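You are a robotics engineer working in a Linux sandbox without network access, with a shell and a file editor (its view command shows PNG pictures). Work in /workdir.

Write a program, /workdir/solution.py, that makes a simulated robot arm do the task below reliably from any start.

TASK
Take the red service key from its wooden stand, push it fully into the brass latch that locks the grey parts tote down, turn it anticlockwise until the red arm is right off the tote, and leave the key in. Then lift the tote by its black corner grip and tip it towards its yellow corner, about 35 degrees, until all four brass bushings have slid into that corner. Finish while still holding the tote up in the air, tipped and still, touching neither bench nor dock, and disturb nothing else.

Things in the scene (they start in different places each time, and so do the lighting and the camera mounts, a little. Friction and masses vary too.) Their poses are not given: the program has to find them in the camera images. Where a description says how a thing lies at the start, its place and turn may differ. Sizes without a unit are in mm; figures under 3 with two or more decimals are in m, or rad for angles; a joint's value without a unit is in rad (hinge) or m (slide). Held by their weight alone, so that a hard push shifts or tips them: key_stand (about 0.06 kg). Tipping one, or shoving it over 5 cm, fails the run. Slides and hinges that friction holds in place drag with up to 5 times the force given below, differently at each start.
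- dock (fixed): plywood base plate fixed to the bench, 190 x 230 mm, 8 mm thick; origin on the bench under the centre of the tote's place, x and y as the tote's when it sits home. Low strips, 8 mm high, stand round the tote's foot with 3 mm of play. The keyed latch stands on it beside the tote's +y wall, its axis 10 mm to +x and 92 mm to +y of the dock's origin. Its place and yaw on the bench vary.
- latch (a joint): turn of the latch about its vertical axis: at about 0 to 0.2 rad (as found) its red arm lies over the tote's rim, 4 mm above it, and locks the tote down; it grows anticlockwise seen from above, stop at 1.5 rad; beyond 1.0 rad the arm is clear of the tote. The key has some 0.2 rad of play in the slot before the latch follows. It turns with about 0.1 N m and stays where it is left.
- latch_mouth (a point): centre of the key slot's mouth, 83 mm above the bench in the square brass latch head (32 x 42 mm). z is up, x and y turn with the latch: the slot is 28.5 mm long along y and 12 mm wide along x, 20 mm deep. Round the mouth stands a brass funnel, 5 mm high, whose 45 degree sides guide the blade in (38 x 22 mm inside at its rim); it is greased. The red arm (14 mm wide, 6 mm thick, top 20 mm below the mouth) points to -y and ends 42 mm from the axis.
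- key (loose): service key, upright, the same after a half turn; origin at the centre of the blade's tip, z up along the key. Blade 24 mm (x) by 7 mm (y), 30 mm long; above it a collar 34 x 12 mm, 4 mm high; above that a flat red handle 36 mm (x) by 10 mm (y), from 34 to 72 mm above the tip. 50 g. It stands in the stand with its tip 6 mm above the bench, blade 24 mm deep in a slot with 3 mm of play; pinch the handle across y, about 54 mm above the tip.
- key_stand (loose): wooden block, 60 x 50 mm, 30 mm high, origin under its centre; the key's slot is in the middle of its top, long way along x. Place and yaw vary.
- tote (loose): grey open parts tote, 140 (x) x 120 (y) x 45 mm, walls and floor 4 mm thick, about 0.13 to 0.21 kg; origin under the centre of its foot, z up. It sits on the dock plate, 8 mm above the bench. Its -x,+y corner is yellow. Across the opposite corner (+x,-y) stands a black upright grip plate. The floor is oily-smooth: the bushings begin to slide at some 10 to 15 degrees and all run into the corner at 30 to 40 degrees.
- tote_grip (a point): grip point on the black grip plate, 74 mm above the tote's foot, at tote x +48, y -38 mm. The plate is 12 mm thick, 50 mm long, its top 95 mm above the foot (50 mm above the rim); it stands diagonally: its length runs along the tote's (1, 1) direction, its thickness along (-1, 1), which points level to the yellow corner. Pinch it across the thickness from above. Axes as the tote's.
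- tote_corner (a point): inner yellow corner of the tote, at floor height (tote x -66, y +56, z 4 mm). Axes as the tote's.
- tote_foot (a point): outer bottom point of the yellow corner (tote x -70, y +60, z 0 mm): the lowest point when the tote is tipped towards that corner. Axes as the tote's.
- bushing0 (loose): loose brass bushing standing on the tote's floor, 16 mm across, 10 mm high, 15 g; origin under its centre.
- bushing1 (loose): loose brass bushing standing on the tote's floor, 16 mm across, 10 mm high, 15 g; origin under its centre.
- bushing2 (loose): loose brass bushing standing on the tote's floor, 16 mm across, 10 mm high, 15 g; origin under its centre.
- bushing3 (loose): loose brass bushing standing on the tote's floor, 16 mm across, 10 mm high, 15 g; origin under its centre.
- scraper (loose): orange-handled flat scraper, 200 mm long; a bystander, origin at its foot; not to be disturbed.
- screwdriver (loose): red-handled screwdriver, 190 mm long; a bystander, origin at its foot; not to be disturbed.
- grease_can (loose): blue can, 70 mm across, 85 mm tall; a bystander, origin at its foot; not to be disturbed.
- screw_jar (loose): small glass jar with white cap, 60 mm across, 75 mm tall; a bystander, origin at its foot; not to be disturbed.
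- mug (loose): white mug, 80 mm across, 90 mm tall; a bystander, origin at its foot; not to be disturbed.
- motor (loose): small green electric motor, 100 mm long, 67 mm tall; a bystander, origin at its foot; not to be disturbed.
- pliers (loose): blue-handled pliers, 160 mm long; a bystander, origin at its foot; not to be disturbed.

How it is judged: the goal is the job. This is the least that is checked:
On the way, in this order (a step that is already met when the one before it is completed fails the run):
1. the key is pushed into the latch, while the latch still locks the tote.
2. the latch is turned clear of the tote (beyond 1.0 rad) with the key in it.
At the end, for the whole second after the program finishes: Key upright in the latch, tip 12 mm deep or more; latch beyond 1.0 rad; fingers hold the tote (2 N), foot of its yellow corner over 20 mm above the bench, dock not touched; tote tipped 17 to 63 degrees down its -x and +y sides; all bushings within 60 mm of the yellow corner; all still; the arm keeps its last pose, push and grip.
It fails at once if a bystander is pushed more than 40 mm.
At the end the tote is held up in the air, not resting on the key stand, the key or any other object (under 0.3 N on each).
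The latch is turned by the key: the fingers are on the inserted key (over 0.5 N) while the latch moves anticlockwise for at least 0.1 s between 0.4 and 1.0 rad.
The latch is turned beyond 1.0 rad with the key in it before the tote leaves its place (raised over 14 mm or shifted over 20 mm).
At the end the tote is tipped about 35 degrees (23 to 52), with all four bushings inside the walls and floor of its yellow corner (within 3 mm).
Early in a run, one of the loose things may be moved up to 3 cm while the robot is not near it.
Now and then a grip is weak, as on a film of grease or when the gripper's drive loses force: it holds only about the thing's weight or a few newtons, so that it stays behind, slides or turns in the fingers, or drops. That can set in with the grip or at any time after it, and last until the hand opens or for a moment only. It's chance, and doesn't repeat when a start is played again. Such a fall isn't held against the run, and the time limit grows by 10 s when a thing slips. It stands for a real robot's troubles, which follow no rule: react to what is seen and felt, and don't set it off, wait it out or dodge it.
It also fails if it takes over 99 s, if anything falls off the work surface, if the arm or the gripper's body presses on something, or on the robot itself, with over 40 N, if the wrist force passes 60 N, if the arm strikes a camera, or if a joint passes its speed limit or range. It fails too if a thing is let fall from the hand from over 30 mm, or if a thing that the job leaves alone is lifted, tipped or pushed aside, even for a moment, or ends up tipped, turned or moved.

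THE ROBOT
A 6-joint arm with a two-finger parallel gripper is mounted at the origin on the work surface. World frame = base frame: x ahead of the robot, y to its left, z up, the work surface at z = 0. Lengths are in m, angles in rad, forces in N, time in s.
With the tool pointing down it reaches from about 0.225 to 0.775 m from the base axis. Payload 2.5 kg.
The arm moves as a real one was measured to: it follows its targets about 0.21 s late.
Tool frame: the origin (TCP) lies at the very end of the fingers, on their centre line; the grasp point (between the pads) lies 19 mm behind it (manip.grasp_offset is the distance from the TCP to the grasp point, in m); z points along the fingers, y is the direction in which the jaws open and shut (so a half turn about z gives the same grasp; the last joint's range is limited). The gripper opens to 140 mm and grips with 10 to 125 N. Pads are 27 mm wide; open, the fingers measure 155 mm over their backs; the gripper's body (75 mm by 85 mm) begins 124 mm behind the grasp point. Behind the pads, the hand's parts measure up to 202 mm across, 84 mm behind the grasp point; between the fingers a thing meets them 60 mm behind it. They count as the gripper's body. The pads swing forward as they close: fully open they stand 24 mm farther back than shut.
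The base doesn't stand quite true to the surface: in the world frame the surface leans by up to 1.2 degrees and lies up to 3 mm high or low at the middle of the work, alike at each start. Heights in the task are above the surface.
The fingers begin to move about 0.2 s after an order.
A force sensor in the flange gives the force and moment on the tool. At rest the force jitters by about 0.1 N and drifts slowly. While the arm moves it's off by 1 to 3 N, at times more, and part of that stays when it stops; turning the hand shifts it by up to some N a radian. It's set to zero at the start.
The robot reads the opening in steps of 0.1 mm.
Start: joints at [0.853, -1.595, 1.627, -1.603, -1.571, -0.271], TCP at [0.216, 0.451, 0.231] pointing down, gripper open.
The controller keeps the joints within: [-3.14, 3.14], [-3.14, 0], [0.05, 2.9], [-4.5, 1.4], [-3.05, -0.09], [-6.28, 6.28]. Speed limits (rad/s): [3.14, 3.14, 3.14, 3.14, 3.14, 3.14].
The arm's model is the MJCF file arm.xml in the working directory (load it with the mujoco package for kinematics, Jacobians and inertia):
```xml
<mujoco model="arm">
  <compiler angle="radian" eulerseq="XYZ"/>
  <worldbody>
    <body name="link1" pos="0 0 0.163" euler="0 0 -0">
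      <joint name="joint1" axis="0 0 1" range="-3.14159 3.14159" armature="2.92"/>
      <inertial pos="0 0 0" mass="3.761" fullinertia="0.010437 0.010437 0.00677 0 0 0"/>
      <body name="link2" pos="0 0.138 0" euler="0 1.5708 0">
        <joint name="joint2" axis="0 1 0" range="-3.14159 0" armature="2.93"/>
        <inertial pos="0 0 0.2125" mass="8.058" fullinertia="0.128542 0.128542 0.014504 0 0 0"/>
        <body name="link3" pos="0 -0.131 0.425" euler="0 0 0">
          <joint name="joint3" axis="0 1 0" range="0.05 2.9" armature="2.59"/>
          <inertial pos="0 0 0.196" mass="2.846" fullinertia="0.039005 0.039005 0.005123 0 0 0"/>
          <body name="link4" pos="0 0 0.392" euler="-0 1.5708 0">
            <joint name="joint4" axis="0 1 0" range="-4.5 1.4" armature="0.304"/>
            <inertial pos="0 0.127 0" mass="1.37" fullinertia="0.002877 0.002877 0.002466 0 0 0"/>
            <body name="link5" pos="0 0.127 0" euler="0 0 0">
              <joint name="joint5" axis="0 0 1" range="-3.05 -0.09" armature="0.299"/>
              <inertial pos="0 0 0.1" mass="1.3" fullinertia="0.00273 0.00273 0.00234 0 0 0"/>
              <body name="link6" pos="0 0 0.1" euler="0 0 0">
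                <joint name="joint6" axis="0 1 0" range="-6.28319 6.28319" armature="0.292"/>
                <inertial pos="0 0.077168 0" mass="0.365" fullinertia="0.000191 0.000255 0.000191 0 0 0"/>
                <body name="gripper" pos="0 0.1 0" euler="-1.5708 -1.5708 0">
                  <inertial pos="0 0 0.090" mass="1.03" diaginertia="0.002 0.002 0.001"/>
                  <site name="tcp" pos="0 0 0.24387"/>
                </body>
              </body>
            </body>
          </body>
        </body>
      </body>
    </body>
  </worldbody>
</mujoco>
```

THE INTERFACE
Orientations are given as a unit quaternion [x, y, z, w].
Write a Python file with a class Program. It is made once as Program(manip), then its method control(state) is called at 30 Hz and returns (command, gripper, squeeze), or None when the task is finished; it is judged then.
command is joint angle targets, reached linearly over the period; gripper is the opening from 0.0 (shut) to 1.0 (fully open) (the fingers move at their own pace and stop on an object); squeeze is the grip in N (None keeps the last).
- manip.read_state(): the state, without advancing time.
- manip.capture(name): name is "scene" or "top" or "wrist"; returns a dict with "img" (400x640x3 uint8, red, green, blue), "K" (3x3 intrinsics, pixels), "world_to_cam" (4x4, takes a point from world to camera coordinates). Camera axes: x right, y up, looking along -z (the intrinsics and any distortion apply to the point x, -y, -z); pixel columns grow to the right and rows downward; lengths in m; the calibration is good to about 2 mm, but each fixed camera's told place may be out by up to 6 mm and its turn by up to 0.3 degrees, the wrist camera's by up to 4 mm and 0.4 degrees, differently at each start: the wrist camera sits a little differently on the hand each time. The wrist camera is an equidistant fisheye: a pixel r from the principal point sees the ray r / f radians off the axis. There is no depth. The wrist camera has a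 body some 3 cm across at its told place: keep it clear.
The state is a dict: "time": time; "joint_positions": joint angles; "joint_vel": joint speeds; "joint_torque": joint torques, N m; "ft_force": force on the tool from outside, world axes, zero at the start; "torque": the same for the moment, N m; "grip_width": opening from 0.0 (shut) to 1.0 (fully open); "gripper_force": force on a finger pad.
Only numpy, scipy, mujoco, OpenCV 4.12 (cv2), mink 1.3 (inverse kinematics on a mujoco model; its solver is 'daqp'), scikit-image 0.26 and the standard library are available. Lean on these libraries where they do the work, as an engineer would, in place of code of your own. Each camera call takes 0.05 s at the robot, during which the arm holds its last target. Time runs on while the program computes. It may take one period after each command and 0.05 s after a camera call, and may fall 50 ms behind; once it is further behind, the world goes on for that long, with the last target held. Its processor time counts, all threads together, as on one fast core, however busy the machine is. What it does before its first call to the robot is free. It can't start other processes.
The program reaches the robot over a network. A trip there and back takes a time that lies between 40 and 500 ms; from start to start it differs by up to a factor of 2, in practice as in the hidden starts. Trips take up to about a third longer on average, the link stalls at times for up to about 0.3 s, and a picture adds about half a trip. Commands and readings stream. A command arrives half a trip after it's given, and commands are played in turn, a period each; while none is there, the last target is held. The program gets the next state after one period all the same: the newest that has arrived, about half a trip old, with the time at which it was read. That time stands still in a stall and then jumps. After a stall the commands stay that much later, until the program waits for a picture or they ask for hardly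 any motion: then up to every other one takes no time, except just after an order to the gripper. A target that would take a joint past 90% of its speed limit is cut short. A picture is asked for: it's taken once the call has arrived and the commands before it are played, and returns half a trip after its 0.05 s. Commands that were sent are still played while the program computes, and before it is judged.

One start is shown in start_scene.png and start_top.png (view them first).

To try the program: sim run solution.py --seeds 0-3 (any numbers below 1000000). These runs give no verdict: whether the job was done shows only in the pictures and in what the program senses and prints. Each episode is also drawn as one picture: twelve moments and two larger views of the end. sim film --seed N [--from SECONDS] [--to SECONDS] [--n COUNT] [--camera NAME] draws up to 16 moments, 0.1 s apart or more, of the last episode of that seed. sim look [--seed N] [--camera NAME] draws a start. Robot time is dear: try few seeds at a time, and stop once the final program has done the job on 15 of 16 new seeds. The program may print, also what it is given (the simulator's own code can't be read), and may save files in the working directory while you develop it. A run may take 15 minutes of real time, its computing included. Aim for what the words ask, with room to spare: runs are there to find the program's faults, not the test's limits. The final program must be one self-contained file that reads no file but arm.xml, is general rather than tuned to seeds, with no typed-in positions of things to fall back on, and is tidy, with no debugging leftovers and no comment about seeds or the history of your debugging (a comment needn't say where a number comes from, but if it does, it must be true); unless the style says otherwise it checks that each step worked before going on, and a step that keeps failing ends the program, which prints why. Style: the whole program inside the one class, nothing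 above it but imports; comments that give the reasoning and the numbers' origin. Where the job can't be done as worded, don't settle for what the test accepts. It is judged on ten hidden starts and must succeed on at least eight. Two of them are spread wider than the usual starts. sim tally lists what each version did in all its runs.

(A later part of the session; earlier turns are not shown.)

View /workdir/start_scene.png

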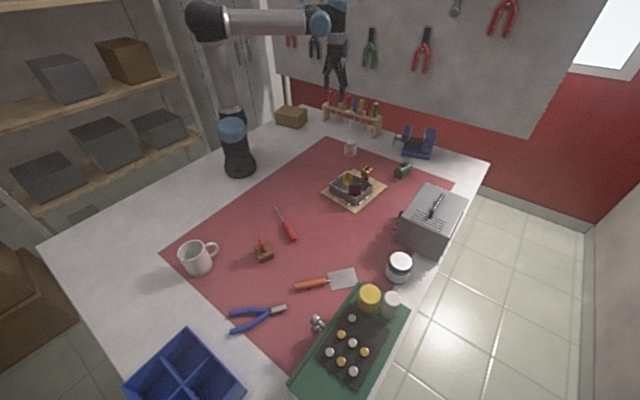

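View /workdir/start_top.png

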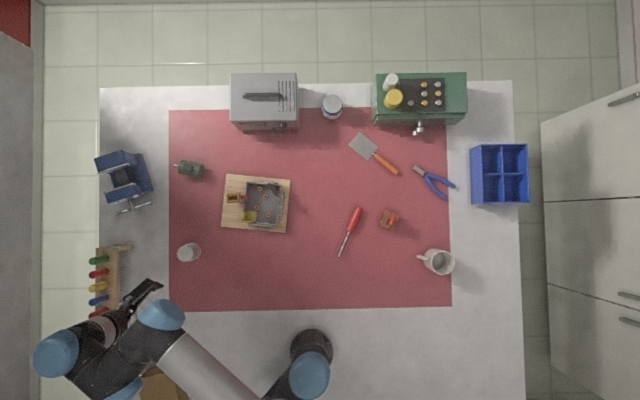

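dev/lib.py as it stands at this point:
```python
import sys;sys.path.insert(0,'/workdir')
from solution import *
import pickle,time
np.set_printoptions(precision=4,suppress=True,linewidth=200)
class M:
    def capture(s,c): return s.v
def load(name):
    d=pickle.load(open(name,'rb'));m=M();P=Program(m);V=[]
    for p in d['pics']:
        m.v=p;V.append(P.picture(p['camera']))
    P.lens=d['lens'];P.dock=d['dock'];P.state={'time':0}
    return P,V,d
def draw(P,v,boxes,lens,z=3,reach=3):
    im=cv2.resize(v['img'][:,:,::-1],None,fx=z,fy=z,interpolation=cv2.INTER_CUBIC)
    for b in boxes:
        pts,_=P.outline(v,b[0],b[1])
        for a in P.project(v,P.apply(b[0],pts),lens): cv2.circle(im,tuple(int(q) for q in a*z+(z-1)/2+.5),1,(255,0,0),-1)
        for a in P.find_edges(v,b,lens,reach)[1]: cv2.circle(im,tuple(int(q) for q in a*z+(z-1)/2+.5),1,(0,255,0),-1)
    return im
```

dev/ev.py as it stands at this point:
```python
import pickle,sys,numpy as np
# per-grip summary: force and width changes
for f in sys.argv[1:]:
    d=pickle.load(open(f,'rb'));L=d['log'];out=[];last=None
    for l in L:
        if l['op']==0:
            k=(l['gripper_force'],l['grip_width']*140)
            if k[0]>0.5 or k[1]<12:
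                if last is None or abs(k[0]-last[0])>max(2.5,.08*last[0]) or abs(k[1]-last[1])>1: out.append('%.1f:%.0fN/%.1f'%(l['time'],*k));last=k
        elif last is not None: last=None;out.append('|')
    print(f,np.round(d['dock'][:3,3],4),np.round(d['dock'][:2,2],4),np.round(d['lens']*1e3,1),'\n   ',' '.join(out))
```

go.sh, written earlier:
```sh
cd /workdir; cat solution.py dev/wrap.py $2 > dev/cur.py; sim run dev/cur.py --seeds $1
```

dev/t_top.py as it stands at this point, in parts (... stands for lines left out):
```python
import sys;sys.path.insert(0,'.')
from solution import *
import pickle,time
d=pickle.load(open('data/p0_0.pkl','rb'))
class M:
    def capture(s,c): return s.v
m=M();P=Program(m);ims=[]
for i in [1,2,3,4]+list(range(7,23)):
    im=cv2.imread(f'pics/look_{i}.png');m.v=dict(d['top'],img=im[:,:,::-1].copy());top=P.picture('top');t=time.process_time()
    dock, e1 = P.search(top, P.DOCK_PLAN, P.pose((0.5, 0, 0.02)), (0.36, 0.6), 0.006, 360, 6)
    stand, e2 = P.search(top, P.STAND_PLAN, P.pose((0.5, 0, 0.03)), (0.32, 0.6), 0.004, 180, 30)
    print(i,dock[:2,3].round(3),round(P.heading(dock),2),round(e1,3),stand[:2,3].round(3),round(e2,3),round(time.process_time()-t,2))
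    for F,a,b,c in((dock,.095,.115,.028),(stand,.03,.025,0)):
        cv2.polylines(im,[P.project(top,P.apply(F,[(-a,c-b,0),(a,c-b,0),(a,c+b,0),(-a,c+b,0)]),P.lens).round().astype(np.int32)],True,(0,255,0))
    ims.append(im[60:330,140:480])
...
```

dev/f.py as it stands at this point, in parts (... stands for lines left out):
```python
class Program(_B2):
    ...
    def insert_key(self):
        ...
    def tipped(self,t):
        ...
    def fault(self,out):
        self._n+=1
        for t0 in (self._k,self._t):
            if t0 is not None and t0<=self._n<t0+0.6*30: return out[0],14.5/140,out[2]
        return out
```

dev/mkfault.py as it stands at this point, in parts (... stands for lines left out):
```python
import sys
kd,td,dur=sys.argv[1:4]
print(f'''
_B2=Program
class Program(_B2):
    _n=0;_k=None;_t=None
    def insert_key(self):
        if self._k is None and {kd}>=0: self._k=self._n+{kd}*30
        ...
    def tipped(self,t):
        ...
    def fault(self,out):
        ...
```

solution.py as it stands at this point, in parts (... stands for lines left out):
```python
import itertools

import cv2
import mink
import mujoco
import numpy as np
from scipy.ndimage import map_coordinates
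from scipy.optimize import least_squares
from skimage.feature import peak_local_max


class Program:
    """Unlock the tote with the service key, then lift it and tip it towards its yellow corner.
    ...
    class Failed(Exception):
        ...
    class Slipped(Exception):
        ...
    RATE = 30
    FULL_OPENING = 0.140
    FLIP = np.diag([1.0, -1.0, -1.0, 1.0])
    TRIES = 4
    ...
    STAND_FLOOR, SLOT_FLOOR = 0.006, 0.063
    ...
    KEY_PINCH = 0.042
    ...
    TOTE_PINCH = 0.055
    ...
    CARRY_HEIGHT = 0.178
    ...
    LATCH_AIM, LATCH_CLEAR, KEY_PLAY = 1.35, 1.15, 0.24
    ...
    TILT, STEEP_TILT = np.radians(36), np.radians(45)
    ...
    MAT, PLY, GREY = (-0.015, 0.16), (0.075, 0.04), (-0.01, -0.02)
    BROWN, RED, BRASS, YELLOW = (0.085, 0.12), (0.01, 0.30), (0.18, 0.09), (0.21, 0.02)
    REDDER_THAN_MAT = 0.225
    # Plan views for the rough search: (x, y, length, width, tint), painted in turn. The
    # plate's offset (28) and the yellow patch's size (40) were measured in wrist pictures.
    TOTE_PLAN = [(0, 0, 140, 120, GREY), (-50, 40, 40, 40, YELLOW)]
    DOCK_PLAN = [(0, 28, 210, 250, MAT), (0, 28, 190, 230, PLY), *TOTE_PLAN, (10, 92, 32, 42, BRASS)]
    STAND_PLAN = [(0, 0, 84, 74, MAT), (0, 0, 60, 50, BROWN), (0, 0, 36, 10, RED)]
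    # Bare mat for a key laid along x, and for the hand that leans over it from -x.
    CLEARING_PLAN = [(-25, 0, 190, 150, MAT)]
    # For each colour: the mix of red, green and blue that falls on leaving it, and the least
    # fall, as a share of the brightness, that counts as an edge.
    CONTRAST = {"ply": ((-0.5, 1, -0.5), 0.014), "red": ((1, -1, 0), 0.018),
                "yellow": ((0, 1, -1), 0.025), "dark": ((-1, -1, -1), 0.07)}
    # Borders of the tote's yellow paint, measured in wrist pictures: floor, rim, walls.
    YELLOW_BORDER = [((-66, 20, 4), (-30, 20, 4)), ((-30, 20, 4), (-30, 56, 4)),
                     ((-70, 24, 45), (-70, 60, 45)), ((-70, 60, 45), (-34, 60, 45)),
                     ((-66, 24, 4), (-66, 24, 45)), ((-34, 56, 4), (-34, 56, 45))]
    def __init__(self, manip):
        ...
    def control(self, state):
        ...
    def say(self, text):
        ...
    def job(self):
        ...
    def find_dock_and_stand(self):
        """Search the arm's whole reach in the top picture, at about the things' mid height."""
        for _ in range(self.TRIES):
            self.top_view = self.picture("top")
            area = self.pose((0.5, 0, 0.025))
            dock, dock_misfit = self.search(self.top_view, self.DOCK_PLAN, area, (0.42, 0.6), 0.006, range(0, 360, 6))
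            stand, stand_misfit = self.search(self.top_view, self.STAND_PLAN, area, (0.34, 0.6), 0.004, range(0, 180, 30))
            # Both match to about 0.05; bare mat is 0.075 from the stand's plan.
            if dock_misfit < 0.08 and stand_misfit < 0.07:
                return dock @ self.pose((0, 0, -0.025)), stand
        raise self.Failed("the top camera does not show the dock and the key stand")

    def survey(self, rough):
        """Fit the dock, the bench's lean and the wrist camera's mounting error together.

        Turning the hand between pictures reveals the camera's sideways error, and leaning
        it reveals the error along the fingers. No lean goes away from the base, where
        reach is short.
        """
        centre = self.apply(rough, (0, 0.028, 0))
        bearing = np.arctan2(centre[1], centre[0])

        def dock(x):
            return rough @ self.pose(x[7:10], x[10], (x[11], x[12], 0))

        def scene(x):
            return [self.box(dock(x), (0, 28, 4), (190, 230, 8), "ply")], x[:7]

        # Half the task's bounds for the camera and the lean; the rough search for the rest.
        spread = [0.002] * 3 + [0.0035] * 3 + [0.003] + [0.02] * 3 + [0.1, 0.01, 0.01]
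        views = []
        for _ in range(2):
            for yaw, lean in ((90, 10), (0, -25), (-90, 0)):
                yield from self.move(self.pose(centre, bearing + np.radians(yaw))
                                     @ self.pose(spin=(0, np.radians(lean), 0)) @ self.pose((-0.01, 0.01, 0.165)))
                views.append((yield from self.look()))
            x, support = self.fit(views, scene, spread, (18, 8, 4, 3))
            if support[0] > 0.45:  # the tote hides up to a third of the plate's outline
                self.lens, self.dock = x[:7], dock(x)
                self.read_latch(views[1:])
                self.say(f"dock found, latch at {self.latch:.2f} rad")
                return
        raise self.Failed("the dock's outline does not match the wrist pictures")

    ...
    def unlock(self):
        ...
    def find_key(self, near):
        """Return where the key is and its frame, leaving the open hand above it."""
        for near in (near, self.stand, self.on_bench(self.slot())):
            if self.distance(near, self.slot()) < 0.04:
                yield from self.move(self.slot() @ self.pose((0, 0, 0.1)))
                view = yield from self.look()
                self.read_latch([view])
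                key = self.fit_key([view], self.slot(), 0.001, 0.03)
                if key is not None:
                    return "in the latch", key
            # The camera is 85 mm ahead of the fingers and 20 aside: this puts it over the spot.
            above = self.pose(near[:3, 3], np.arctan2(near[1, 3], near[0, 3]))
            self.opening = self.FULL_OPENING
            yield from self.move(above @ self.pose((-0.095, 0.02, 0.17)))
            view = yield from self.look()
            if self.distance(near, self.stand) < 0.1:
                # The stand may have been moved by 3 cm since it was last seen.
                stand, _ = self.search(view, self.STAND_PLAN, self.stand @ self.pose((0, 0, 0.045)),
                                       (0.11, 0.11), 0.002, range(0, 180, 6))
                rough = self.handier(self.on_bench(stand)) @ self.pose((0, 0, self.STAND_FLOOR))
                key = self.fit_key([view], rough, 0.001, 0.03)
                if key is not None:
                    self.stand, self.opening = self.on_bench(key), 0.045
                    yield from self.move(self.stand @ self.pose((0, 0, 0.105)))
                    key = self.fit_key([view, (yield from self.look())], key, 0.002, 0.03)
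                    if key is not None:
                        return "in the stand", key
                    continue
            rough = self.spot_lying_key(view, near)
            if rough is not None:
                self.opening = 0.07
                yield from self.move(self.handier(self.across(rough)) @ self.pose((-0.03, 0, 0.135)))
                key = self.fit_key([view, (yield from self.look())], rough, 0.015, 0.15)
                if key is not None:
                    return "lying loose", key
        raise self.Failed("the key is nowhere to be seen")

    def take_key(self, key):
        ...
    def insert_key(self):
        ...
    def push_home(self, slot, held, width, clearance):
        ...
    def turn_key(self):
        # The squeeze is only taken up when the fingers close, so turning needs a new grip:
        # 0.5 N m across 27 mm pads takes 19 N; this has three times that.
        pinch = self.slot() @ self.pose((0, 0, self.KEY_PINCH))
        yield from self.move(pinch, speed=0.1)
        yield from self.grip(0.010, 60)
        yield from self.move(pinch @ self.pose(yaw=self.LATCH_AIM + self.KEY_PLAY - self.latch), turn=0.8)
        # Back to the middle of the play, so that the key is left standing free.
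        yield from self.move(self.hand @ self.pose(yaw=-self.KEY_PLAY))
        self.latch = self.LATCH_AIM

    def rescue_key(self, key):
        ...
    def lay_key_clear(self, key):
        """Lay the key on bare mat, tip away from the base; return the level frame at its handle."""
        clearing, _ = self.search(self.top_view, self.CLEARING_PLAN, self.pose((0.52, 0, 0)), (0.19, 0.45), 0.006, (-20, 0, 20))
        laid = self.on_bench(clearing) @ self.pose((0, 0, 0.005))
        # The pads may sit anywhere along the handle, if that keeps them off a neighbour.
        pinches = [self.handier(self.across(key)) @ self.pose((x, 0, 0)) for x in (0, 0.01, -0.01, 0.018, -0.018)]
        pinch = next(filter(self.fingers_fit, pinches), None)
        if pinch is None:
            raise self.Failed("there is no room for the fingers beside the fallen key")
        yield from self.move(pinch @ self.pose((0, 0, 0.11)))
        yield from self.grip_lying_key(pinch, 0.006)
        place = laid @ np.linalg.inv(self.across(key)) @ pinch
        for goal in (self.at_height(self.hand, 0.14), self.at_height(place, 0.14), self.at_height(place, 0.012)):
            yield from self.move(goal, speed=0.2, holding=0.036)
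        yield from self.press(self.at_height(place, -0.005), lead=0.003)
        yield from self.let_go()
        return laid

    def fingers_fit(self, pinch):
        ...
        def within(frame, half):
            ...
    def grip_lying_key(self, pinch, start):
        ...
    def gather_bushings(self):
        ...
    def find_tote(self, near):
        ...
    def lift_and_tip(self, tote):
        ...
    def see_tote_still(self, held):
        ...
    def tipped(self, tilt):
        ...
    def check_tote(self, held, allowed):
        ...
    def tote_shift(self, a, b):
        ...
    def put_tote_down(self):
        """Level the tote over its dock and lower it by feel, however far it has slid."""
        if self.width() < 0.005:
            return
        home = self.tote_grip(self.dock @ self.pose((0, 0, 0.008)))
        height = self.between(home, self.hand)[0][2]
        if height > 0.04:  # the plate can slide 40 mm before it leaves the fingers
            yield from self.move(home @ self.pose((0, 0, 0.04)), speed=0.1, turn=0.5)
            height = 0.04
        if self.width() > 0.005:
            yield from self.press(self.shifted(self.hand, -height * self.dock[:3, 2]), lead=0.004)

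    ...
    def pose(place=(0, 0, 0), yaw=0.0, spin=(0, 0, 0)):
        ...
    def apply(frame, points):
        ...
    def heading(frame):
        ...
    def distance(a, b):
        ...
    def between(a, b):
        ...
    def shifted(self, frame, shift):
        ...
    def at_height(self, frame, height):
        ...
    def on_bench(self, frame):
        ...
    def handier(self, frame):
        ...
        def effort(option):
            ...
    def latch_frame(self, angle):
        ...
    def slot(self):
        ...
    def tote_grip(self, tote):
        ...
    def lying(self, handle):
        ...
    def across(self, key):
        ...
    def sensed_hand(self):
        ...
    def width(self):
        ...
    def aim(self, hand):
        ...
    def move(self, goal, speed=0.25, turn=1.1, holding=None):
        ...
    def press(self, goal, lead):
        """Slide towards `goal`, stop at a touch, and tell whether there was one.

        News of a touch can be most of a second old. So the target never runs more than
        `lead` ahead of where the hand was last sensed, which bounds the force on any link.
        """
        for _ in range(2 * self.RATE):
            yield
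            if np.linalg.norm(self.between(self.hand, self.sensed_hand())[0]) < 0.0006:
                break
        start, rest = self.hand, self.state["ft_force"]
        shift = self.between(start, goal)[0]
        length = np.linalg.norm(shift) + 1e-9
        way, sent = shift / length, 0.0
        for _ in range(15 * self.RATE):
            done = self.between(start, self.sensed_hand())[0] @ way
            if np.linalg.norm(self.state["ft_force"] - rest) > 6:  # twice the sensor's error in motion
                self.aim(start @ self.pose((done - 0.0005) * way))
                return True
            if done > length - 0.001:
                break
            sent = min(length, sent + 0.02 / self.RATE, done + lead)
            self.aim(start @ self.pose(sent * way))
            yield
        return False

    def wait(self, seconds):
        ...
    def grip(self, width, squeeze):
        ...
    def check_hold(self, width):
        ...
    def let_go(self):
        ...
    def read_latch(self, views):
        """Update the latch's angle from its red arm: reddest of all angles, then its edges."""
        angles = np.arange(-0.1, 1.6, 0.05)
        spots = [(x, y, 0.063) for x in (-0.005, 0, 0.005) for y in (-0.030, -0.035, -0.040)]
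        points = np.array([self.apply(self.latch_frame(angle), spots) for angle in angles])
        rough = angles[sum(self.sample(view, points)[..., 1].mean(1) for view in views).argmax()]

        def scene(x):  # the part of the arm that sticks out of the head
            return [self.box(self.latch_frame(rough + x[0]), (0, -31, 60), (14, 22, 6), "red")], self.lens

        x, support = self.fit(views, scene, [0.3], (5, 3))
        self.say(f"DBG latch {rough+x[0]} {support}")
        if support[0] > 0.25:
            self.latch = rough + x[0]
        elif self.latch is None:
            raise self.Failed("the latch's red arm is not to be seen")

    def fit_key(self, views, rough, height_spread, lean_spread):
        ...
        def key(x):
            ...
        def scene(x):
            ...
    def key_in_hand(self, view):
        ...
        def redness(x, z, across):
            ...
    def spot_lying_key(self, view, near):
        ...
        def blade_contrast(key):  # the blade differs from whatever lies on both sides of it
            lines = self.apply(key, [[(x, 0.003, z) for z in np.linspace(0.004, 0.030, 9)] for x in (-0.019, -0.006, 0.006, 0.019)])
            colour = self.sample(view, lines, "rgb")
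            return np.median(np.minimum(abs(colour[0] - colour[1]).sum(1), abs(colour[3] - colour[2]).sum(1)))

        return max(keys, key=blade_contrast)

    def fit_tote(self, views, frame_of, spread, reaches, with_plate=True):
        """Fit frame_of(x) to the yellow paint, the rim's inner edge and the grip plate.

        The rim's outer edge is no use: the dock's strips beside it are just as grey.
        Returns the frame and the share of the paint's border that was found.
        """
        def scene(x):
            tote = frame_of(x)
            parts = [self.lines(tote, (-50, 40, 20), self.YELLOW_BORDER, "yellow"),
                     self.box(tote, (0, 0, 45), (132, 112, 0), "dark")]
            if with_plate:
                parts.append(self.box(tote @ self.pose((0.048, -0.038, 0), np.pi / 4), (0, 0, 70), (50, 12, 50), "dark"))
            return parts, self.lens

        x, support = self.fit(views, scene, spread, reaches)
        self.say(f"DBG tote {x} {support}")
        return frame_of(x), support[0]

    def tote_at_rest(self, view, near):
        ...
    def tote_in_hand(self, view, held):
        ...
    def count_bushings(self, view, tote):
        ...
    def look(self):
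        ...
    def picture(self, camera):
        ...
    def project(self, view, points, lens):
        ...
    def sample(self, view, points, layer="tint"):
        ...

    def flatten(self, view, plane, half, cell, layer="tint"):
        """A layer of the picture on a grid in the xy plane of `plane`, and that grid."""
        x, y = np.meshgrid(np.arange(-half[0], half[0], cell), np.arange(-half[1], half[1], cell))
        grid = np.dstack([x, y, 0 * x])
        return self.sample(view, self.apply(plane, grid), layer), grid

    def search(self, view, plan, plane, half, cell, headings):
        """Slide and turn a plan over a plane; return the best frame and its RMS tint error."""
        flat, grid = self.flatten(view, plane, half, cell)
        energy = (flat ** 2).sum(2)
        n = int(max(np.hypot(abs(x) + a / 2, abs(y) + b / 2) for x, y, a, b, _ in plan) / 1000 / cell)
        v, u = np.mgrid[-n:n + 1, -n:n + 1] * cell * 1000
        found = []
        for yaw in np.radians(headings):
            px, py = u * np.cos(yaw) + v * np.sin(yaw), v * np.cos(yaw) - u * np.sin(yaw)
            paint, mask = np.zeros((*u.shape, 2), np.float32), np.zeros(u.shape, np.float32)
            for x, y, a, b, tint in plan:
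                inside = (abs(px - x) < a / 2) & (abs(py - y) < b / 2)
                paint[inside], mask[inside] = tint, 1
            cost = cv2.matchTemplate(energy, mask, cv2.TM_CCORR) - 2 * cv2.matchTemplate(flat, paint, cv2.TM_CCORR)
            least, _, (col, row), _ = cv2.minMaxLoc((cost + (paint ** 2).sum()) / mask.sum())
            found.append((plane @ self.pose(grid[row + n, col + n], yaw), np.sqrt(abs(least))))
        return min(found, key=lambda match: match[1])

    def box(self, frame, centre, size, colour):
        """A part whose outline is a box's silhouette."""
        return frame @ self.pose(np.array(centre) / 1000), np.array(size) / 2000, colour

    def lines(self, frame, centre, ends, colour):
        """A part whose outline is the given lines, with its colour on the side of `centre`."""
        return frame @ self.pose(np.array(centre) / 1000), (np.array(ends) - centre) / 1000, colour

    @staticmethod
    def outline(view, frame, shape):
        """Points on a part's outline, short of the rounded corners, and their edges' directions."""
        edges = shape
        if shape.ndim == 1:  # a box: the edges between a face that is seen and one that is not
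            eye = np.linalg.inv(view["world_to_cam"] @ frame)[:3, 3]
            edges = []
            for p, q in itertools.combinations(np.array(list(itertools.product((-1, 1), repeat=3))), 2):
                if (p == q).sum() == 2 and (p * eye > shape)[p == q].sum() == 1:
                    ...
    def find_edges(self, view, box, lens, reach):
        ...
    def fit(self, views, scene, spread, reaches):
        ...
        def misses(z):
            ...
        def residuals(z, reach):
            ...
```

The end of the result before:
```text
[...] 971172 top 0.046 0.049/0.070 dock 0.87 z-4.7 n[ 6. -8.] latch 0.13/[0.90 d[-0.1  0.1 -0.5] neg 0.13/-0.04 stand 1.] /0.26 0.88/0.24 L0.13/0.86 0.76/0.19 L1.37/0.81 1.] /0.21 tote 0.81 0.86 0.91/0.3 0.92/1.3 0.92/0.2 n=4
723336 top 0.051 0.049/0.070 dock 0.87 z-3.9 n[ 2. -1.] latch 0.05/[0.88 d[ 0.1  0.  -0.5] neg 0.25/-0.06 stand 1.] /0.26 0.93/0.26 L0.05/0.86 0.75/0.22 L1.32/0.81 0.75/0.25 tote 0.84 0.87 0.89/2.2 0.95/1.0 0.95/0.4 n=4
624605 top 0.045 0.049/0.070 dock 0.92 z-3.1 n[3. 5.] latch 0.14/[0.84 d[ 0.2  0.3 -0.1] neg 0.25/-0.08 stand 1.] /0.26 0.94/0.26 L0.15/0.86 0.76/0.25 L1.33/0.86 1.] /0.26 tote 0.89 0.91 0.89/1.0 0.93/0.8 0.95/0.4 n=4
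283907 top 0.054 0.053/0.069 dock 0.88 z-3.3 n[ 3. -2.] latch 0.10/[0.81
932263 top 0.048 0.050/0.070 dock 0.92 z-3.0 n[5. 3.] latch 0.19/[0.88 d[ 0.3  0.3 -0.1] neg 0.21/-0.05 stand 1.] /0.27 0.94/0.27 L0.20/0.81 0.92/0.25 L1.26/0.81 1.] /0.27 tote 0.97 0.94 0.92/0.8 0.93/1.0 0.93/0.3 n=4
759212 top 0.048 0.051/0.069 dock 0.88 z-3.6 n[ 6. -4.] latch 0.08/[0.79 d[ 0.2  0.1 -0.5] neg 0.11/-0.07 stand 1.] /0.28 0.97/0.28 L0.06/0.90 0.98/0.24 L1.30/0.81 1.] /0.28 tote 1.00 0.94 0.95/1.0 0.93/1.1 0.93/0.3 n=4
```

```bash
cd /workdir; python - <<'E'
s=open('solution.py').read()
def R(a,b):
    global s
    assert s.count(a)>=1,a
    s=s.replace(a,b)
a=s.index('    def search(');b=s.index('    def box(')
s=s[:a]+'''    def search(self, view, plan, plane, half, cell, headings):
        """Slide and turn a plan over a plane; return the best frame and its correlation.

        Normalised correlation does not mind pale or tinted light. The mean tint is compared
        too, lightly, and the picture's noise keeps blank mat from matching by chance.
        """
        flat, grid = self.flatten(view, plane, half, cell)
        layers = cv2.split(flat)
        energy = (flat ** 2).sum(2)
        n = int(max(np.hypot(abs(x) + a / 2, abs(y) + b / 2) for x, y, a, b, _ in plan) / 1000 / cell)
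        v, u = np.mgrid[-n:n + 1, -n:n + 1] * cell * 1000
        found = []
        for yaw in np.radians(headings):
            px, py = u * np.cos(yaw) + v * np.sin(yaw), v * np.cos(yaw) - u * np.sin(yaw)
            paint, weight = np.zeros((*u.shape, 2), np.float32), np.zeros(u.shape, np.float32)
            for x, y, a, b, tint in plan:
                inside = (abs(px - x) < a / 2) & (abs(py - y) < b / 2)
                paint[inside], weight[inside] = tint, 1
            weight /= weight.sum()
            plan_mean = np.tensordot(weight, paint)
            paint -= plan_mean
            mean = np.dstack([cv2.matchTemplate(layer, weight, cv2.TM_CCORR) for layer in layers])
            variance = cv2.matchTemplate(energy, weight, cv2.TM_CCORR) - (mean ** 2).sum(2)
            variance += 0.01 ** 2 + 0.3 * ((mean - plan_mean) ** 2).sum(2)
            covariance = cv2.matchTemplate(flat, paint * weight[..., None], cv2.TM_CCORR)
            _, best, _, (col, row) = cv2.minMaxLoc(covariance / np.sqrt(variance * np.tensordot(weight, paint ** 2).sum()))
            found.append((plane @ self.pose(grid[row + n, col + n], yaw), best))
        return max(found, key=lambda match: match[1])

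'''+s[b:]
R('''    # Bare mat for a key laid along x, and for the hand that leans over it from -x.
    CLEARING_PLAN = [(-25, 0, 190, 150, MAT)]
''','')
R('''        clearing, _ = self.search(self.top_view, self.CLEARING_PLAN, self.pose((0.52, 0, 0)), (0.19, 0.45), 0.006, (-20, 0, 20))
        laid = self.on_bench(clearing) @ self.pose((0, 0, 0.005))
''','''        # The key goes a little beyond the middle: the hand will lean over the near side.
        laid = self.find_clearing() @ self.pose((0.025, 0, 0.005))
''')
R('''    def fit_tote(self''','''    def find_clearing(self):
        """The middle of the widest patch of bare mat that the leaning hand can reach."""
        cell = 0.004
        flat, grid = self.flatten(self.top_view, self.pose((0.5, 0, 0)), (0.2, 0.45), cell)
        bare = np.linalg.norm(flat - np.median(flat, axis=(0, 1)), axis=2) < 0.06
        room = distance_transform_edt(np.pad(bare, 1))[1:-1, 1:-1] * cell
        room[grid[..., 0] < -0.05] = 0  # nearer than 0.45 m the arm would fold up on itself
        if room.max() < 0.065:
            raise self.Failed("there is no bare mat on which to stand the fallen key up")
        return self.on_bench(self.pose((0.5, 0, 0) + grid.reshape(-1, 3)[room.argmax()]))

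    def fit_tote(self''')
R('import map_coordinates','import distance_transform_edt, map_coordinates')
R('dock_misfit < 0.08 and stand_misfit < 0.07','dock_match > 0.5 and stand_match > 0.35')
R('dock_misfit','dock_match');R('stand_misfit','stand_match')
open('solution.py','w').write(s)
E
cat > dev/t_top.py <<'E'
from lib import *
d=pickle.load(open('data/p0_0.pkl','rb'))
m=M();P=Program(m);P.dock=np.eye(4);ims=[]
for sat,gain,cast in ((1,1,(1,1,1)),(.65,1,(1,1,1)),(1,.5,(1.06,1,.92)),(1,1,(.94,1,1.07))):
  o=[]
  for i in [1,2,3,4]+list(range(7,23)):
    im=cv2.imread(f'pics/look_{i}.png');f=im[:,:,::-1].astype(np.float32);g=f.mean(2,keepdims=True)
    m.v=dict(d['top'],img=np.uint8(np.clip((g+(f-g)*sat)*gain*np.array(cast),0,255)));T=P.top_view=P.picture('top');area=P.pose((.5,0,.025));t=time.process_time()
    dock,e1=P.search(T,P.DOCK_PLAN,area,(.42,.6),.006,range(0,360,6))
    st,e2=P.search(T,P.STAND_PLAN,area,(.34,.6),.004,range(0,180,30));t=time.process_time()-t
    T2=dict(T,tint=T['tint'].copy());cv2.circle(T2['tint'],tuple(int(a) for a in P.project(T,st[:3,3],P.lens)),14,(-.015,.16*sat),-1);_,e3=P.search(T2,P.STAND_PLAN,area,(.34,.6),.004,range(0,180,30))
    o.append((e1,e2,e3,t))
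    if sat==1 and cast[0]==1:
      c=P.find_clearing()
      for F,a,b,y in((dock,.095,.115,.028),(st,.03,.025,0),(c,.08,.07,0)):
        cv2.polylines(im,[P.project(T,P.apply(F,[(-a,y-b,0),(a,y-b,0),(a,y+b,0),(-a,y+b,0)]),P.lens).round().astype(np.int32)],True,(0,255,0))
      ims.append(im[60:330,140:480])
  o=np.array(o);print(o.min(0),o.max(0),(o[:,1]-o[:,2]).min())
cv2.imwrite('m.png',np.vstack([np.hstack(ims[i:i+5]) for i in range(0,20,5)]))
E
python dev/t_top.py; python dev/reg.py "1,1,(1,1,1)"; python dev/reg.py "0.75,1,(1,1,1)"
```

View /workdir/m.png

```text
[0.7715 0.5399 0.265  0.178 ] [0.8389 0.708  0.3538 0.1844] 0.26077529788017273
[0.7455 0.3083 0.1782 0.1781] [0.8106 0.4323 0.2481 0.1841] 0.10520859062671661
[0.7155 0.4914 0.2344 0.1764] [0.7953 0.6601 0.3168 0.1807] 0.23676365613937378
[0.7785 0.4841 0.254  0.1767] [0.8337 0.6424 0.3393 0.1794] 0.2300725281238556
147626 top 0.802 0.637/0.259 dock 0.87 z-3.3 n[ 7. -1.] latch 0.02/[0.86 d[ 0.2  0.  -0.1] neg 0.23/-0.05 stand 1.] /0.27 0.99/0.27 L0.01/0.81 1.] /0.28 L1.33/0.90 1.] /0.27 tote 0.82 0.86 0.86/0.5 0.89/1.0 0.89/0.2 n=4
298061 top 0.807 0.657/0.299 dock 0.92 z-3.1 n[6. 3.] latch 0.20/[0.81 d[ 0.2  0.3 -0. ] neg 0.09/-0.00 stand 1.] /0.27 0.93/0.27 L0.21/0.81 0.92/0.23 L1.33/0.81 0.96/0.24 tote 0.88 0.89 0.88/0.5 0.95/1.0 0.95/0.2 n=4
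199898 top 0.819 0.730/0.294 dock 0.88 z-3.9 n[ 7. -5.] latch 0.08/[0.90 d[ 0.2 -0.  -0.5] neg 0.46/-0.06 stand 1.] /0.26 1.] /0.26 L0.07/0.86 0.75/0.21 L1.34/0.81 0.90/0.24 tote 0.91 0.91 0.89/1.8 0.93/0.7 0.93/0.2 n=4
971172 top 0.814 0.648/0.261 dock 0.87 z-4.5 n[ 6. -7.] latch 0.13/[0.90 d[-0.   0.1 -0.3] neg 0.09/-0.02 stand 1.] /0.25 0.88/0.22 L0.12/0.81 0.73/0.18 L1.37/0.81 1.] /0.20 tote 0.76 0.82 0.88/0.4 0.89/1.2 0.91/0.2 n=4
723336 top 0.805 0.689/0.295 dock 0.88 z-3.7 n[ 2. -1.] latch 0.04/[0.81 d[ 0.2  0.  -0.3] neg 0.] /-0.04 stand 1.] /0.24 0.98/0.24 L0.04/0.81 0.69/0.21 L1.32/0.81 0.88/0.24 tote 0.88 0.88 0.88/1.9 0.93/1.0 0.93/0.4 n=4
624605 top 0.825 0.639/0.296 dock 0.92 z-3.0 n[3. 5.] latch 0.14/[0.86 d[0.1 0.2 0.1] neg 0.01/-0.04 stand 0.88/0.24 0.98/0.24 L0.15/0.86 0.84/0.23 L1.33/0.86 1.] /0.24 tote 0.91 0.91 0.88/0.9 0.95/0.8 0.95/0.4 n=4
283907 top 0.793 0.615/0.306 dock 0.88 z-3.3 n[ 3. -1.] latch 0.10/[0.81
932263 top 0.804 0.627/0.311 dock 0.92 z-2.9 n[5. 3.] latch 0.19/[0.84 d[ 0.3  0.2 -0. ] neg 0.23/-0.03 stand 1.] /0.26 0.97/0.25 L0.20/0.81 0.92/0.23 L1.26/0.81 1.] /0.25 tote 0.99 0.95 0.93/0.6 0.93/0.9 0.93/0.3 n=4
759212 top 0.821 0.681/0.302 dock 0.88 z-3.2 n[ 5. -4.] latch 0.08/[0.79 d[ 0.1  0.1 -0.2] neg 0.17/-0.04 stand 1.] /0.26 0.99/0.26 L0.06/0.95 0.94/0.22 L1.30/0.81 1.] /0.26 tote 1.00 0.94 0.92/0.8 0.92/1.2 0.92/0.5 n=4
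147626 top 0.798 0.474/0.202 dock 0.87 z-3.3 n[ 8. -2.] latch 0.02/[0.86 d[ 0.3  0.  -0.1] neg 0.09/-0.04 stand 1.] /0.20 0.99/0.20 L0.01/0.81 0.98/0.21 L1.33/0.90 1.] /0.21 tote 0.82 0.86 0.85/0.5 0.82/1.0 0.81/0.3 n=4
298061 top 0.798 0.541/0.274 dock 0.92 z-3.1 n[6. 2.] latch 0.20/[0.84 d[0.2 0.2 0. ] neg 0.03/-0.04 stand 1.] /0.21 0.93/0.21 L0.21/0.86 0.84/0.18 L1.33/0.81 0.98/0.18 tote 0.85 0.87 0.86/0.5 0.92/1.0 0.92/0.2 n=4
199898 top 0.812 0.498/0.272 dock 0.88 z-3.9 n[ 6. -5.] latch 0.08/[0.90 d[ 0.1 -0.  -0.4] neg 0.09/-0.04 stand 1.] /0.20 0.95/0.20 L0.07/0.86 0.73/0.16 L1.34/0.81 0.90/0.18 tote 0.88 0.88 0.86/1.9 0.91/0.7 0.91/0.2 n=4
971172 top 0.815 0.539/0.246 dock 0.87 z-4.5 n[ 6. -8.] latch 0.13/[0.88 d[-0.1  0.1 -0.3] neg 0.01/-0.01 stand 1.] /0.19 0.86/0.17 L0.12/0.81 0.61/0.14 L1.37/0.81 0.98/0.15 tote 0.43 0.64 0.85/0.3 0.77/1.2 0.77/0.3 n=4
723336 top 0.798 0.499/0.265 dock 0.87 z-3.7 n[ 2. -1.] latch 0.04/[0.81 d[ 0.2  0.1 -0.4] neg 0.] /-0.03 stand 1.] /0.18 0.86/0.18 L0.04/0.81 0.63/0.16 L1.32/0.81 0.80/0.18 tote 0.88 0.88 0.88/2.1 0.91/0.9 0.89/0.5 n=4
624605 top 0.817 0.532/0.285 dock 0.92 z-2.9 n[2. 6.] latch 0.14/[0.86 d[0.1 0.2 0.1] neg 0.13/-0.02 stand 0.53/0.18 0.93/0.18 L0.15/0.86 0.78/0.17 L1.33/0.86 1.] /0.18 tote 0.91 0.91 0.89/0.8 0.92/0.7 0.92/0.4 n=4
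283907 top 0.780 0.452/0.248 dock 0.83 z-3.4 n[ 2. -1.] latch 0.10/[0.81
932263 top 0.797 0.515/0.291 dock 0.91 z-2.9 n[5. 4.] latch 0.19/[0.84 d[ 0.3  0.3 -0. ] neg 0.13/-0.02 stand 1.] /0.19 0.92/0.19 L0.20/0.81 0.86/0.17 L1.26/0.81 0.94/0.19 tote 0.91 0.91 0.88/0.7 0.92/0.8 0.91/0.3 n=4
759212 top 0.809 0.460/0.248 dock 0.87 z-3.4 n[ 5. -5.] latch 0.08/[0.79 d[ 0.1  0.  -0.2] neg 0.] /-0.03 stand 1.] /0.20 0.99/0.20 L0.06/0.95 0.84/0.16 L1.30/0.81 1.] /0.20 tote 0.96 0.91 0.86/0.7 0.85/1.3 0.85/0.5 n=4
```

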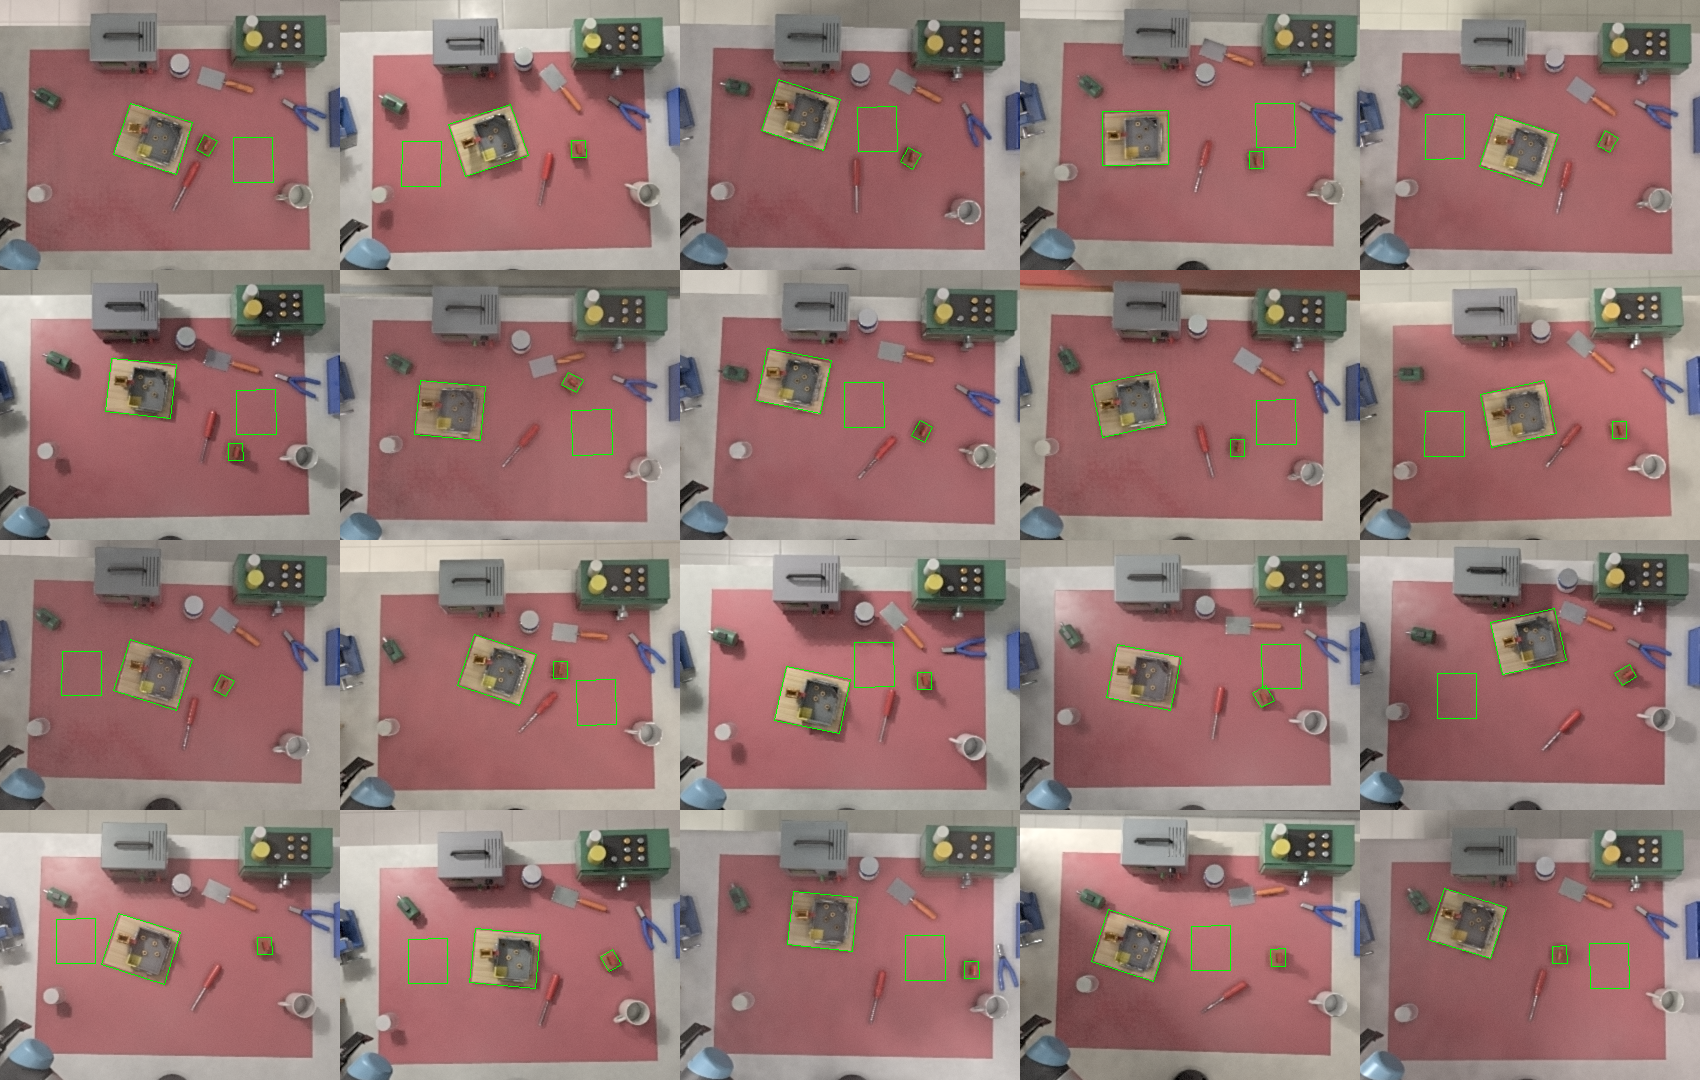

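```bash
cd /workdir; python - <<'E'
s=open('solution.py').read()
def R(a,b):
    global s
    assert s.count(a)>=1,a
    s=s.replace(a,b)
R('''            # Both match to about 0.05; bare mat is 0.075 from the stand's plan.
            if dock_match > 0.5 and stand_match > 0.35:''','''            # In the top camera's pictures the dock scores about 0.8 and the stand about 0.6.
            if dock_match > 0.5 and stand_match > 0.3:''')
R('''        it reveals the error along the fingers. No lean goes away from the base, where
        reach is short.
''','''        it reveals the error along the fingers.
''')
R('''        bearing = np.arctan2(centre[1], centre[0])
''','''        bearing = np.arctan2(centre[1], centre[0])
        # Lean towards the base, unless that would bring the wrist too near the base's axis.
        main_lean = -25 if np.hypot(*centre[:2]) > 0.47 else 18
''')
R('(0, -25), (-90, 0)','(0, main_lean), (-90, 0)')
R('''            if support[0] > 0.45:  # the tote hides up to a third of the plate's outline
                self.lens, self.dock = x[:7], dock(x)
                self.read_latch(views[1:])
                self.say''','''            self.lens, self.dock = x[:7], dock(x)
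            if support[0] > 0.5 and self.read_latch(views[-2:]):  # the tote hides part of the outline
                self.say''')
R("the dock's outline does not match the wrist pictures","the dock and its latch do not match the wrist pictures")
R('''                self.read_latch([view])
                key = self.fit_key([view], self.slot(), 0.001, 0.03)
''','''                key = self.fit_key([view], self.slot(), 0.001, 0.03) if self.read_latch([view]) else None
''')
R('''"""Update the latch's angle from its red arm: reddest of all angles, then its edges."""''','''"""Update the latch's angle from its red arm, and tell whether the arm was seen."""''')
R('''        if support[0] > 0.25:
            self.latch = rough + x[0]
        elif self.latch is None:
            raise self.Failed("the latch's red arm is not to be seen")
''','''        if support[0] > 0.35:
            self.latch = rough + x[0]
        return support[0] > 0.35
''')
R('''        self.latch = self.LATCH_AIM
''','''        self.latch = self.LATCH_AIM  # where to look next; the picture decides
''')
R('''        if self.width() > 0.005:
            yield from self.press(self.shifted(self.hand, -height * self.dock[:3, 2]), lead=0.004)
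''','''        yield from self.press(self.shifted(self.hand, -height * self.dock[:3, 2]), lead=0.003)
''')
R('''            if done > length - 0.001:
                break
''','''            if done > length - 0.001 or self.width() < 0.005:  # shut fingers have lost their load
                break
''')
open('solution.py','w').write(s)
E
sed -i 's#return out\[0\],14.5/140,out\[2\]#return out[0],({kw} if t0==self._k else {tw})/140,out[2]#; s/kd,td,dur=sys.argv\[1:4\]/kd,td,dur,kw,tw=sys.argv[1:6]/' dev/mkfault.py; python dev/mkfault.py 0.3 1.5 0.06 10.3 12.3 > dev/f.py; bash dev/go.sh 12-13 dev/f.py | cut -c1-170
```

```text
seed 12: ran (45.47 s, 0.53 s of it while the program computed)
  peaks (forces smoothed over 0.04 s; joint_speed as a share of its limit): {'wrist_N': 18.57, 'joint_speed': 0.77}
  printed:
      8.7 s  DBG latch 0.10549155010243018 [0.7273]
      8.7 s  dock found, latch at 0.11 rad
     11.3 s  DBG key [ 0.0012  0.0007 -0.0001  0.0382 -0.0005 -0.002 ] [0.9808] 0.2820375596638769
     13.2 s  DBG key [-0.0003  0.0001  0.0023 -0.0251  0.0028  0.0073] [0.9038] 0.2715435210848227
     13.2 s  key in the stand, latch at 0.11 rad
     21.9 s  DBG touched True 16.0
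     24.7 s  DBG latch 0.0900014041085685 [0.7727]
     24.7 s  DBG key [ 0.0012  0.0011 -0.      0.0011 -0.011  -0.0688] [0.9038] 0.25345754250884056
     24.7 s  key in the latch, latch at 0.09 rad
     31.7 s  DBG latch 1.3355271948853038 [0.8636]
     31.7 s  DBG key [-0.0001  0.0006 -0.0001  0.0061 -0.0015 -0.0324] [1.] 0.2767458960879594
     31.7 s  key in the latch, latch at 1.34 rad
     33.8 s  DBG tote [-0.0026  0.0018 -0.005 ] [0.7568 0.6875 0.3889]
     35.4 s  DBG tote [ 0.0005  0.0001  0.0037 -0.0015 -0.0001  0.0036] [0.8243 0.6927 0.5417]
     38.9 s  DBG tote [ 0.0005 -0.0004 -0.0002  0.0098] [0.8784 0.5938]
     38.9 s  DBG moved 1.1
     38.9 s  tote lifted
     43.0 s  DBG tote [ 0.0002 -0.0004 -0.0083 -0.0067] [0.9054 0.5   ]
     43.0 s  DBG moved 9.0
     44.0 s  DBG tote [ 0.0002 -0.0004 -0.0082 -0.0062] [0.9054 0.4896]
     44.0 s  DBG moved 8.9
     44.0 s  DBG moved 0.1
     44.0 s  DBG bushing [([-0.059, 0.048], 0.76), ([-0.042, 0.049], 0.73), ([-0.025, 0.048], 0.65), ([-0.058, 0.032], 0.61)]
     44.0 s  tote held still at 36 degrees, 4 bushings in the yellow corner
    data/r_52960.pkl
seed 13: ran (62.97 s, 0.65 s of it while the program computed)
  peaks (forces smoothed over 0.04 s; joint_speed as a share of its limit): {'wrist_N': 20.3, 'joint_speed': 0.78}
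  printed:
      8.5 s  DBG latch 0.10111531273935608 [0.8182]
      8.5 s  dock found, latch at 0.10 rad
     11.3 s  DBG key [-0.0007 -0.0002 -0.0001  0.0378  0.0172 -0.043 ] [1.] 0.2922172041144222
     13.3 s  DBG key [ 0.0002  0.0002  0.0004 -0.0335 -0.0019 -0.0038] [0.9808] 0.26393089443445206
     13.3 s  key in the stand, latch at 0.10 rad
     21.8 s  DBG touched True 16.5
     24.4 s  DBG latch 0.10049659954210788 [0.8636]
     24.4 s  DBG key [ 0.0024  0.0009 -0.     -0.0006 -0.0053 -0.0779] [0.9038] 0.21568782813847065
     24.4 s  key in the latch, latch at 0.10 rad
     31.1 s  DBG latch 1.3436860861880104 [0.8182]
     31.1 s  DBG key [ 0.0002  0.0004 -0.0001 -0.002   0.002  -0.0111] [0.9808] 0.24507593736052513
     31.1 s  key in the latch, latch at 1.34 rad
     33.2 s  DBG tote [0.0005 0.0033 0.0885] [0.9459 0.6979 0.2222]
     34.8 s  DBG tote [ 0.0003 -0.0001  0.0029  0.0025  0.0013 -0.0009] [0.9527 0.7188 0.5625]
     38.1 s  DBG tote [-0.0001 -0.0003 -0.0007 -0.0003] [0.9459 0.6458]
     38.1 s  DBG moved 0.8
     38.1 s  tote lifted
     42.1 s  DBG tote [ 0.0003 -0.     -0.0087 -0.0163] [0.9595 0.6771]
     42.1 s  DBG moved 10.4
     42.1 s  slip: the tote has moved in the fingers
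     51.6 s  DBG tote [-0.001   0.0048  0.085 ] [0.9054 0.7708 0.2222]
     53.3 s  DBG tote [ 0.0004  0.      0.0031  0.0051  0.0002 -0.0009] [0.9054 0.75   0.5972]
     56.5 s  DBG tote [-0.0001 -0.0004 -0.0085 -0.0201] [0.8919 0.6146]
     56.5 s  DBG moved 10.5
     56.5 s  tote lifted
     60.6 s  DBG tote [0.0001 0.0001 0.0003 0.0017] [0.9054 0.6875]
     60.6 s  DBG moved 0.5
     61.5 s  DBG tote [0.0001 0.0001 0.0004 0.0009] [0.9054 0.6875]
     61.5 s  DBG moved 0.5
     61.5 s  DBG moved 0.1
     61.5 s  DBG bushing [([-0.059, 0.032], 0.54), ([-0.042, 0.048], 0.44), ([-0.026, 0.048], 0.41), ([-0.059, 0.05], 0.26)]
     61.5 s  tote held still at 36 degrees, 4 bushings in the yellow corner
    data/r_283907.pkl
seed 12 drawn, picture: /workdir/pics/film_23_12.png
seed 13 drawn, picture: /workdir/pics/film_23_13.png
2 run
```

```bash
cd /workdir; python dev/ev.py data/r_283907.pkl; cat > dev/f.py <<'E'

_B2=Program
class Program(_B2):
    _n=0;_t=None;_sw=False
    def grip(self,w,s):
        if s==15 and not self._sw:
            self._sw=True;h=self.hand
            yield from self.move(h@self.pose((0,0,.015),spin=(0,.3,0))@self.pose((0,0,-.015)))
            yield from self.wait(.3)
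            yield from super().grip(w,s)
            yield from self.move(self.shifted(self.hand,(0,0,.04)))
            yield from self.move(self.shifted(h,(0,0,.06)))
            return
        yield from super().grip(w,s)
        if s==70 and self._t is None: self._t=self._n
    def fault(self,out):
        self._n+=1
        if self._t is not None and self._t<=self._n<self._t+26: return out[0],12.3/140,out[2]
        return out
E
bash dev/go.sh 14 dev/f.py | cut -c1-170;  python dev/mkfault.py 0.3 1.2 0.095 10.3 12.3 > dev/f2.py;  bash dev/go.sh 15 dev/f2.py | cut -c1-170
```

```text
data/r_283907.pkl [ 0.5318  0.142  -0.0033] [ 0.0027 -0.001 ] [ 2.   0.   0.9 -0.2 -2.3 -0.7  0.6] 
    14.9:19N/9.2 16.4:2N/9.9 16.5:18N/8.9 | 26.0:60N/7.8 | 36.5:40N/10.8 36.5:69N/10.1 37.4:49N/10.7 37.4:29N/11.2 37.4:25N/11.2 39.0:22N/11.4 39.1:74N/9.7 40.1:22N/11.5 40.2:9N/11.5 40.2:70N/9.4 | 55.0:2N/12.2 55.0:69N/10.1 56.0:49N/10.7 56.0:17N/11.5 56.1:12N/11.6 56.1:75N/9.2
seed 14: ran (38.53 s, 0.34 s of it while the program computed)
  peaks (forces smoothed over 0.04 s; joint_speed as a share of its limit): {'wrist_N': 30.64, 'joint_speed': 0.57}
  printed:
      8.9 s  DBG latch 0.06145087236298764 [0.8636]
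      8.9 s  dock found, latch at 0.06 rad
     11.4 s  DBG key [ 0.0014  0.0006 -0.0001  0.0361 -0.0401 -0.0286] [1.] 0.2885170760564506
     12.9 s  DBG key [ 0.0003 -0.0007  0.001  -0.0032  0.018  -0.0513] [0.7981] 0.2562723448500037
     12.9 s  key in the stand, latch at 0.06 rad
     21.7 s  DBG touched True 21.9
     21.7 s  the key stops 22 mm short
     23.4 s  DBG in hand -0.007 -0.06 0.36
     26.2 s  DBG touched True 27.5
     26.2 s  the key stops 27 mm short
     28.0 s  DBG in hand -0.009 -0.06 0.36
     30.7 s  DBG touched True 28.2
     30.7 s  the key stops 28 mm short
     32.5 s  DBG in hand -0.009 -0.10 0.35
     35.3 s  DBG touched True 27.3
     35.3 s  the key stops 27 mm short
     37.1 s  DBG in hand -0.012 -0.06 0.35
     37.1 s  giving up: the key will not go into the slot
    data/r_976166.pkl
seed 14 drawn, picture: /workdir/pics/film_24_14.png
1 run
seed 15: ran (88.9 s, 0.8 s of it while the program computed)
  peaks (forces smoothed over 0.04 s; joint_speed as a share of its limit): {'wrist_N': 24.81, 'joint_speed': 0.67}
  printed:
      8.3 s  DBG latch 0.08917603097088878 [0.8182]
      8.3 s  dock found, latch at 0.09 rad
     11.0 s  DBG key [ 0.002   0.0013 -0.0001  0.0399 -0.0013 -0.0604] [1.] 0.2707547089084983
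     12.8 s  DBG key [ 0.0001  0.0005  0.0023 -0.0057  0.0017 -0.0181] [0.8846] 0.26996443705866113
     12.8 s  key in the stand, latch at 0.09 rad
     15.9 s  slip: the fingers are 4 mm apart, not 10
     18.8 s  DBG key [0. 0. 0. 0. 0. 0.] [0.] 0.05523798242211342
     20.4 s  DBG key [-0.      0.0004  0.0016 -0.1821 -0.1178 -0.01  ] [0.9615] 0.238701700582169
     20.4 s  key lying loose, latch at 0.09 rad
     37.7 s  DBG key [ 0.0007 -0.0001  0.0029 -0.01    0.0019  0.0033] [0.9519] 0.24658065708354115
     54.8 s  DBG latch 0.06789180116113051 [0.8182]
     54.8 s  DBG key [-0.0008  0.0002 -0.     -0.0088 -0.0006 -0.054 ] [0.9423] 0.1934603936970234
     54.8 s  key in the latch, latch at 0.07 rad
     61.5 s  DBG latch 1.3570840196950118 [0.8182]
     61.5 s  DBG key [ 0.001   0.0002 -0.      0.0179 -0.0141 -0.0622] [0.9808] 0.20799855515360832
     61.5 s  key in the latch, latch at 1.36 rad
     63.4 s  DBG tote [0.0011 0.0058 0.0831] [0.9054 0.7292 0.4306]
     65.0 s  DBG tote [ 0.0005  0.      0.0038 -0.0019 -0.0003  0.002 ] [0.9122 0.6823 0.5903]
     68.2 s  DBG tote [ 0.0008 -0.0004 -0.0012  0.0005] [0.9054 0.6562]
     68.2 s  DBG moved 1.5
     68.2 s  tote lifted
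     72.1 s  DBG tote [ 0.0013 -0.0004 -0.0194 -0.0162] [0.8514 0.625 ]
     72.1 s  DBG moved 21.1
     72.1 s  slip: the tote has moved in the fingers
     78.0 s  DBG tote [-0.0024  0.0028 -0.0055] [0.8649 0.7188 0.3611]
     79.5 s  DBG tote [ 0.0006 -0.0001  0.0036 -0.002  -0.0027  0.0022] [0.8581 0.7135 0.6667]
     82.7 s  DBG tote [ 0.0007 -0.0003 -0.0003  0.0028] [0.8919 0.6354]
     82.7 s  DBG moved 0.8
     82.7 s  tote lifted
     86.6 s  DBG tote [ 0.0002 -0.0001  0.0007 -0.0004] [0.9054 0.6875]
     86.6 s  DBG moved 0.7
     87.4 s  DBG tote [ 0.0002 -0.0001  0.0007 -0.0005] [0.8919 0.6875]
     87.4 s  DBG moved 0.8
     87.4 s  DBG moved 0.1
     87.4 s  DBG bushing [([-0.059, 0.032], 0.52), ([-0.041, 0.049], 0.36), ([-0.025, 0.047], 0.29), ([-0.058, 0.05], 0.2)]
     87.4 s  tote held still at 36 degrees, 4 bushings in the yellow corner
    data/r_394973.pkl
seed 15 drawn, picture: /workdir/pics/film_25_15.png
1 run
```

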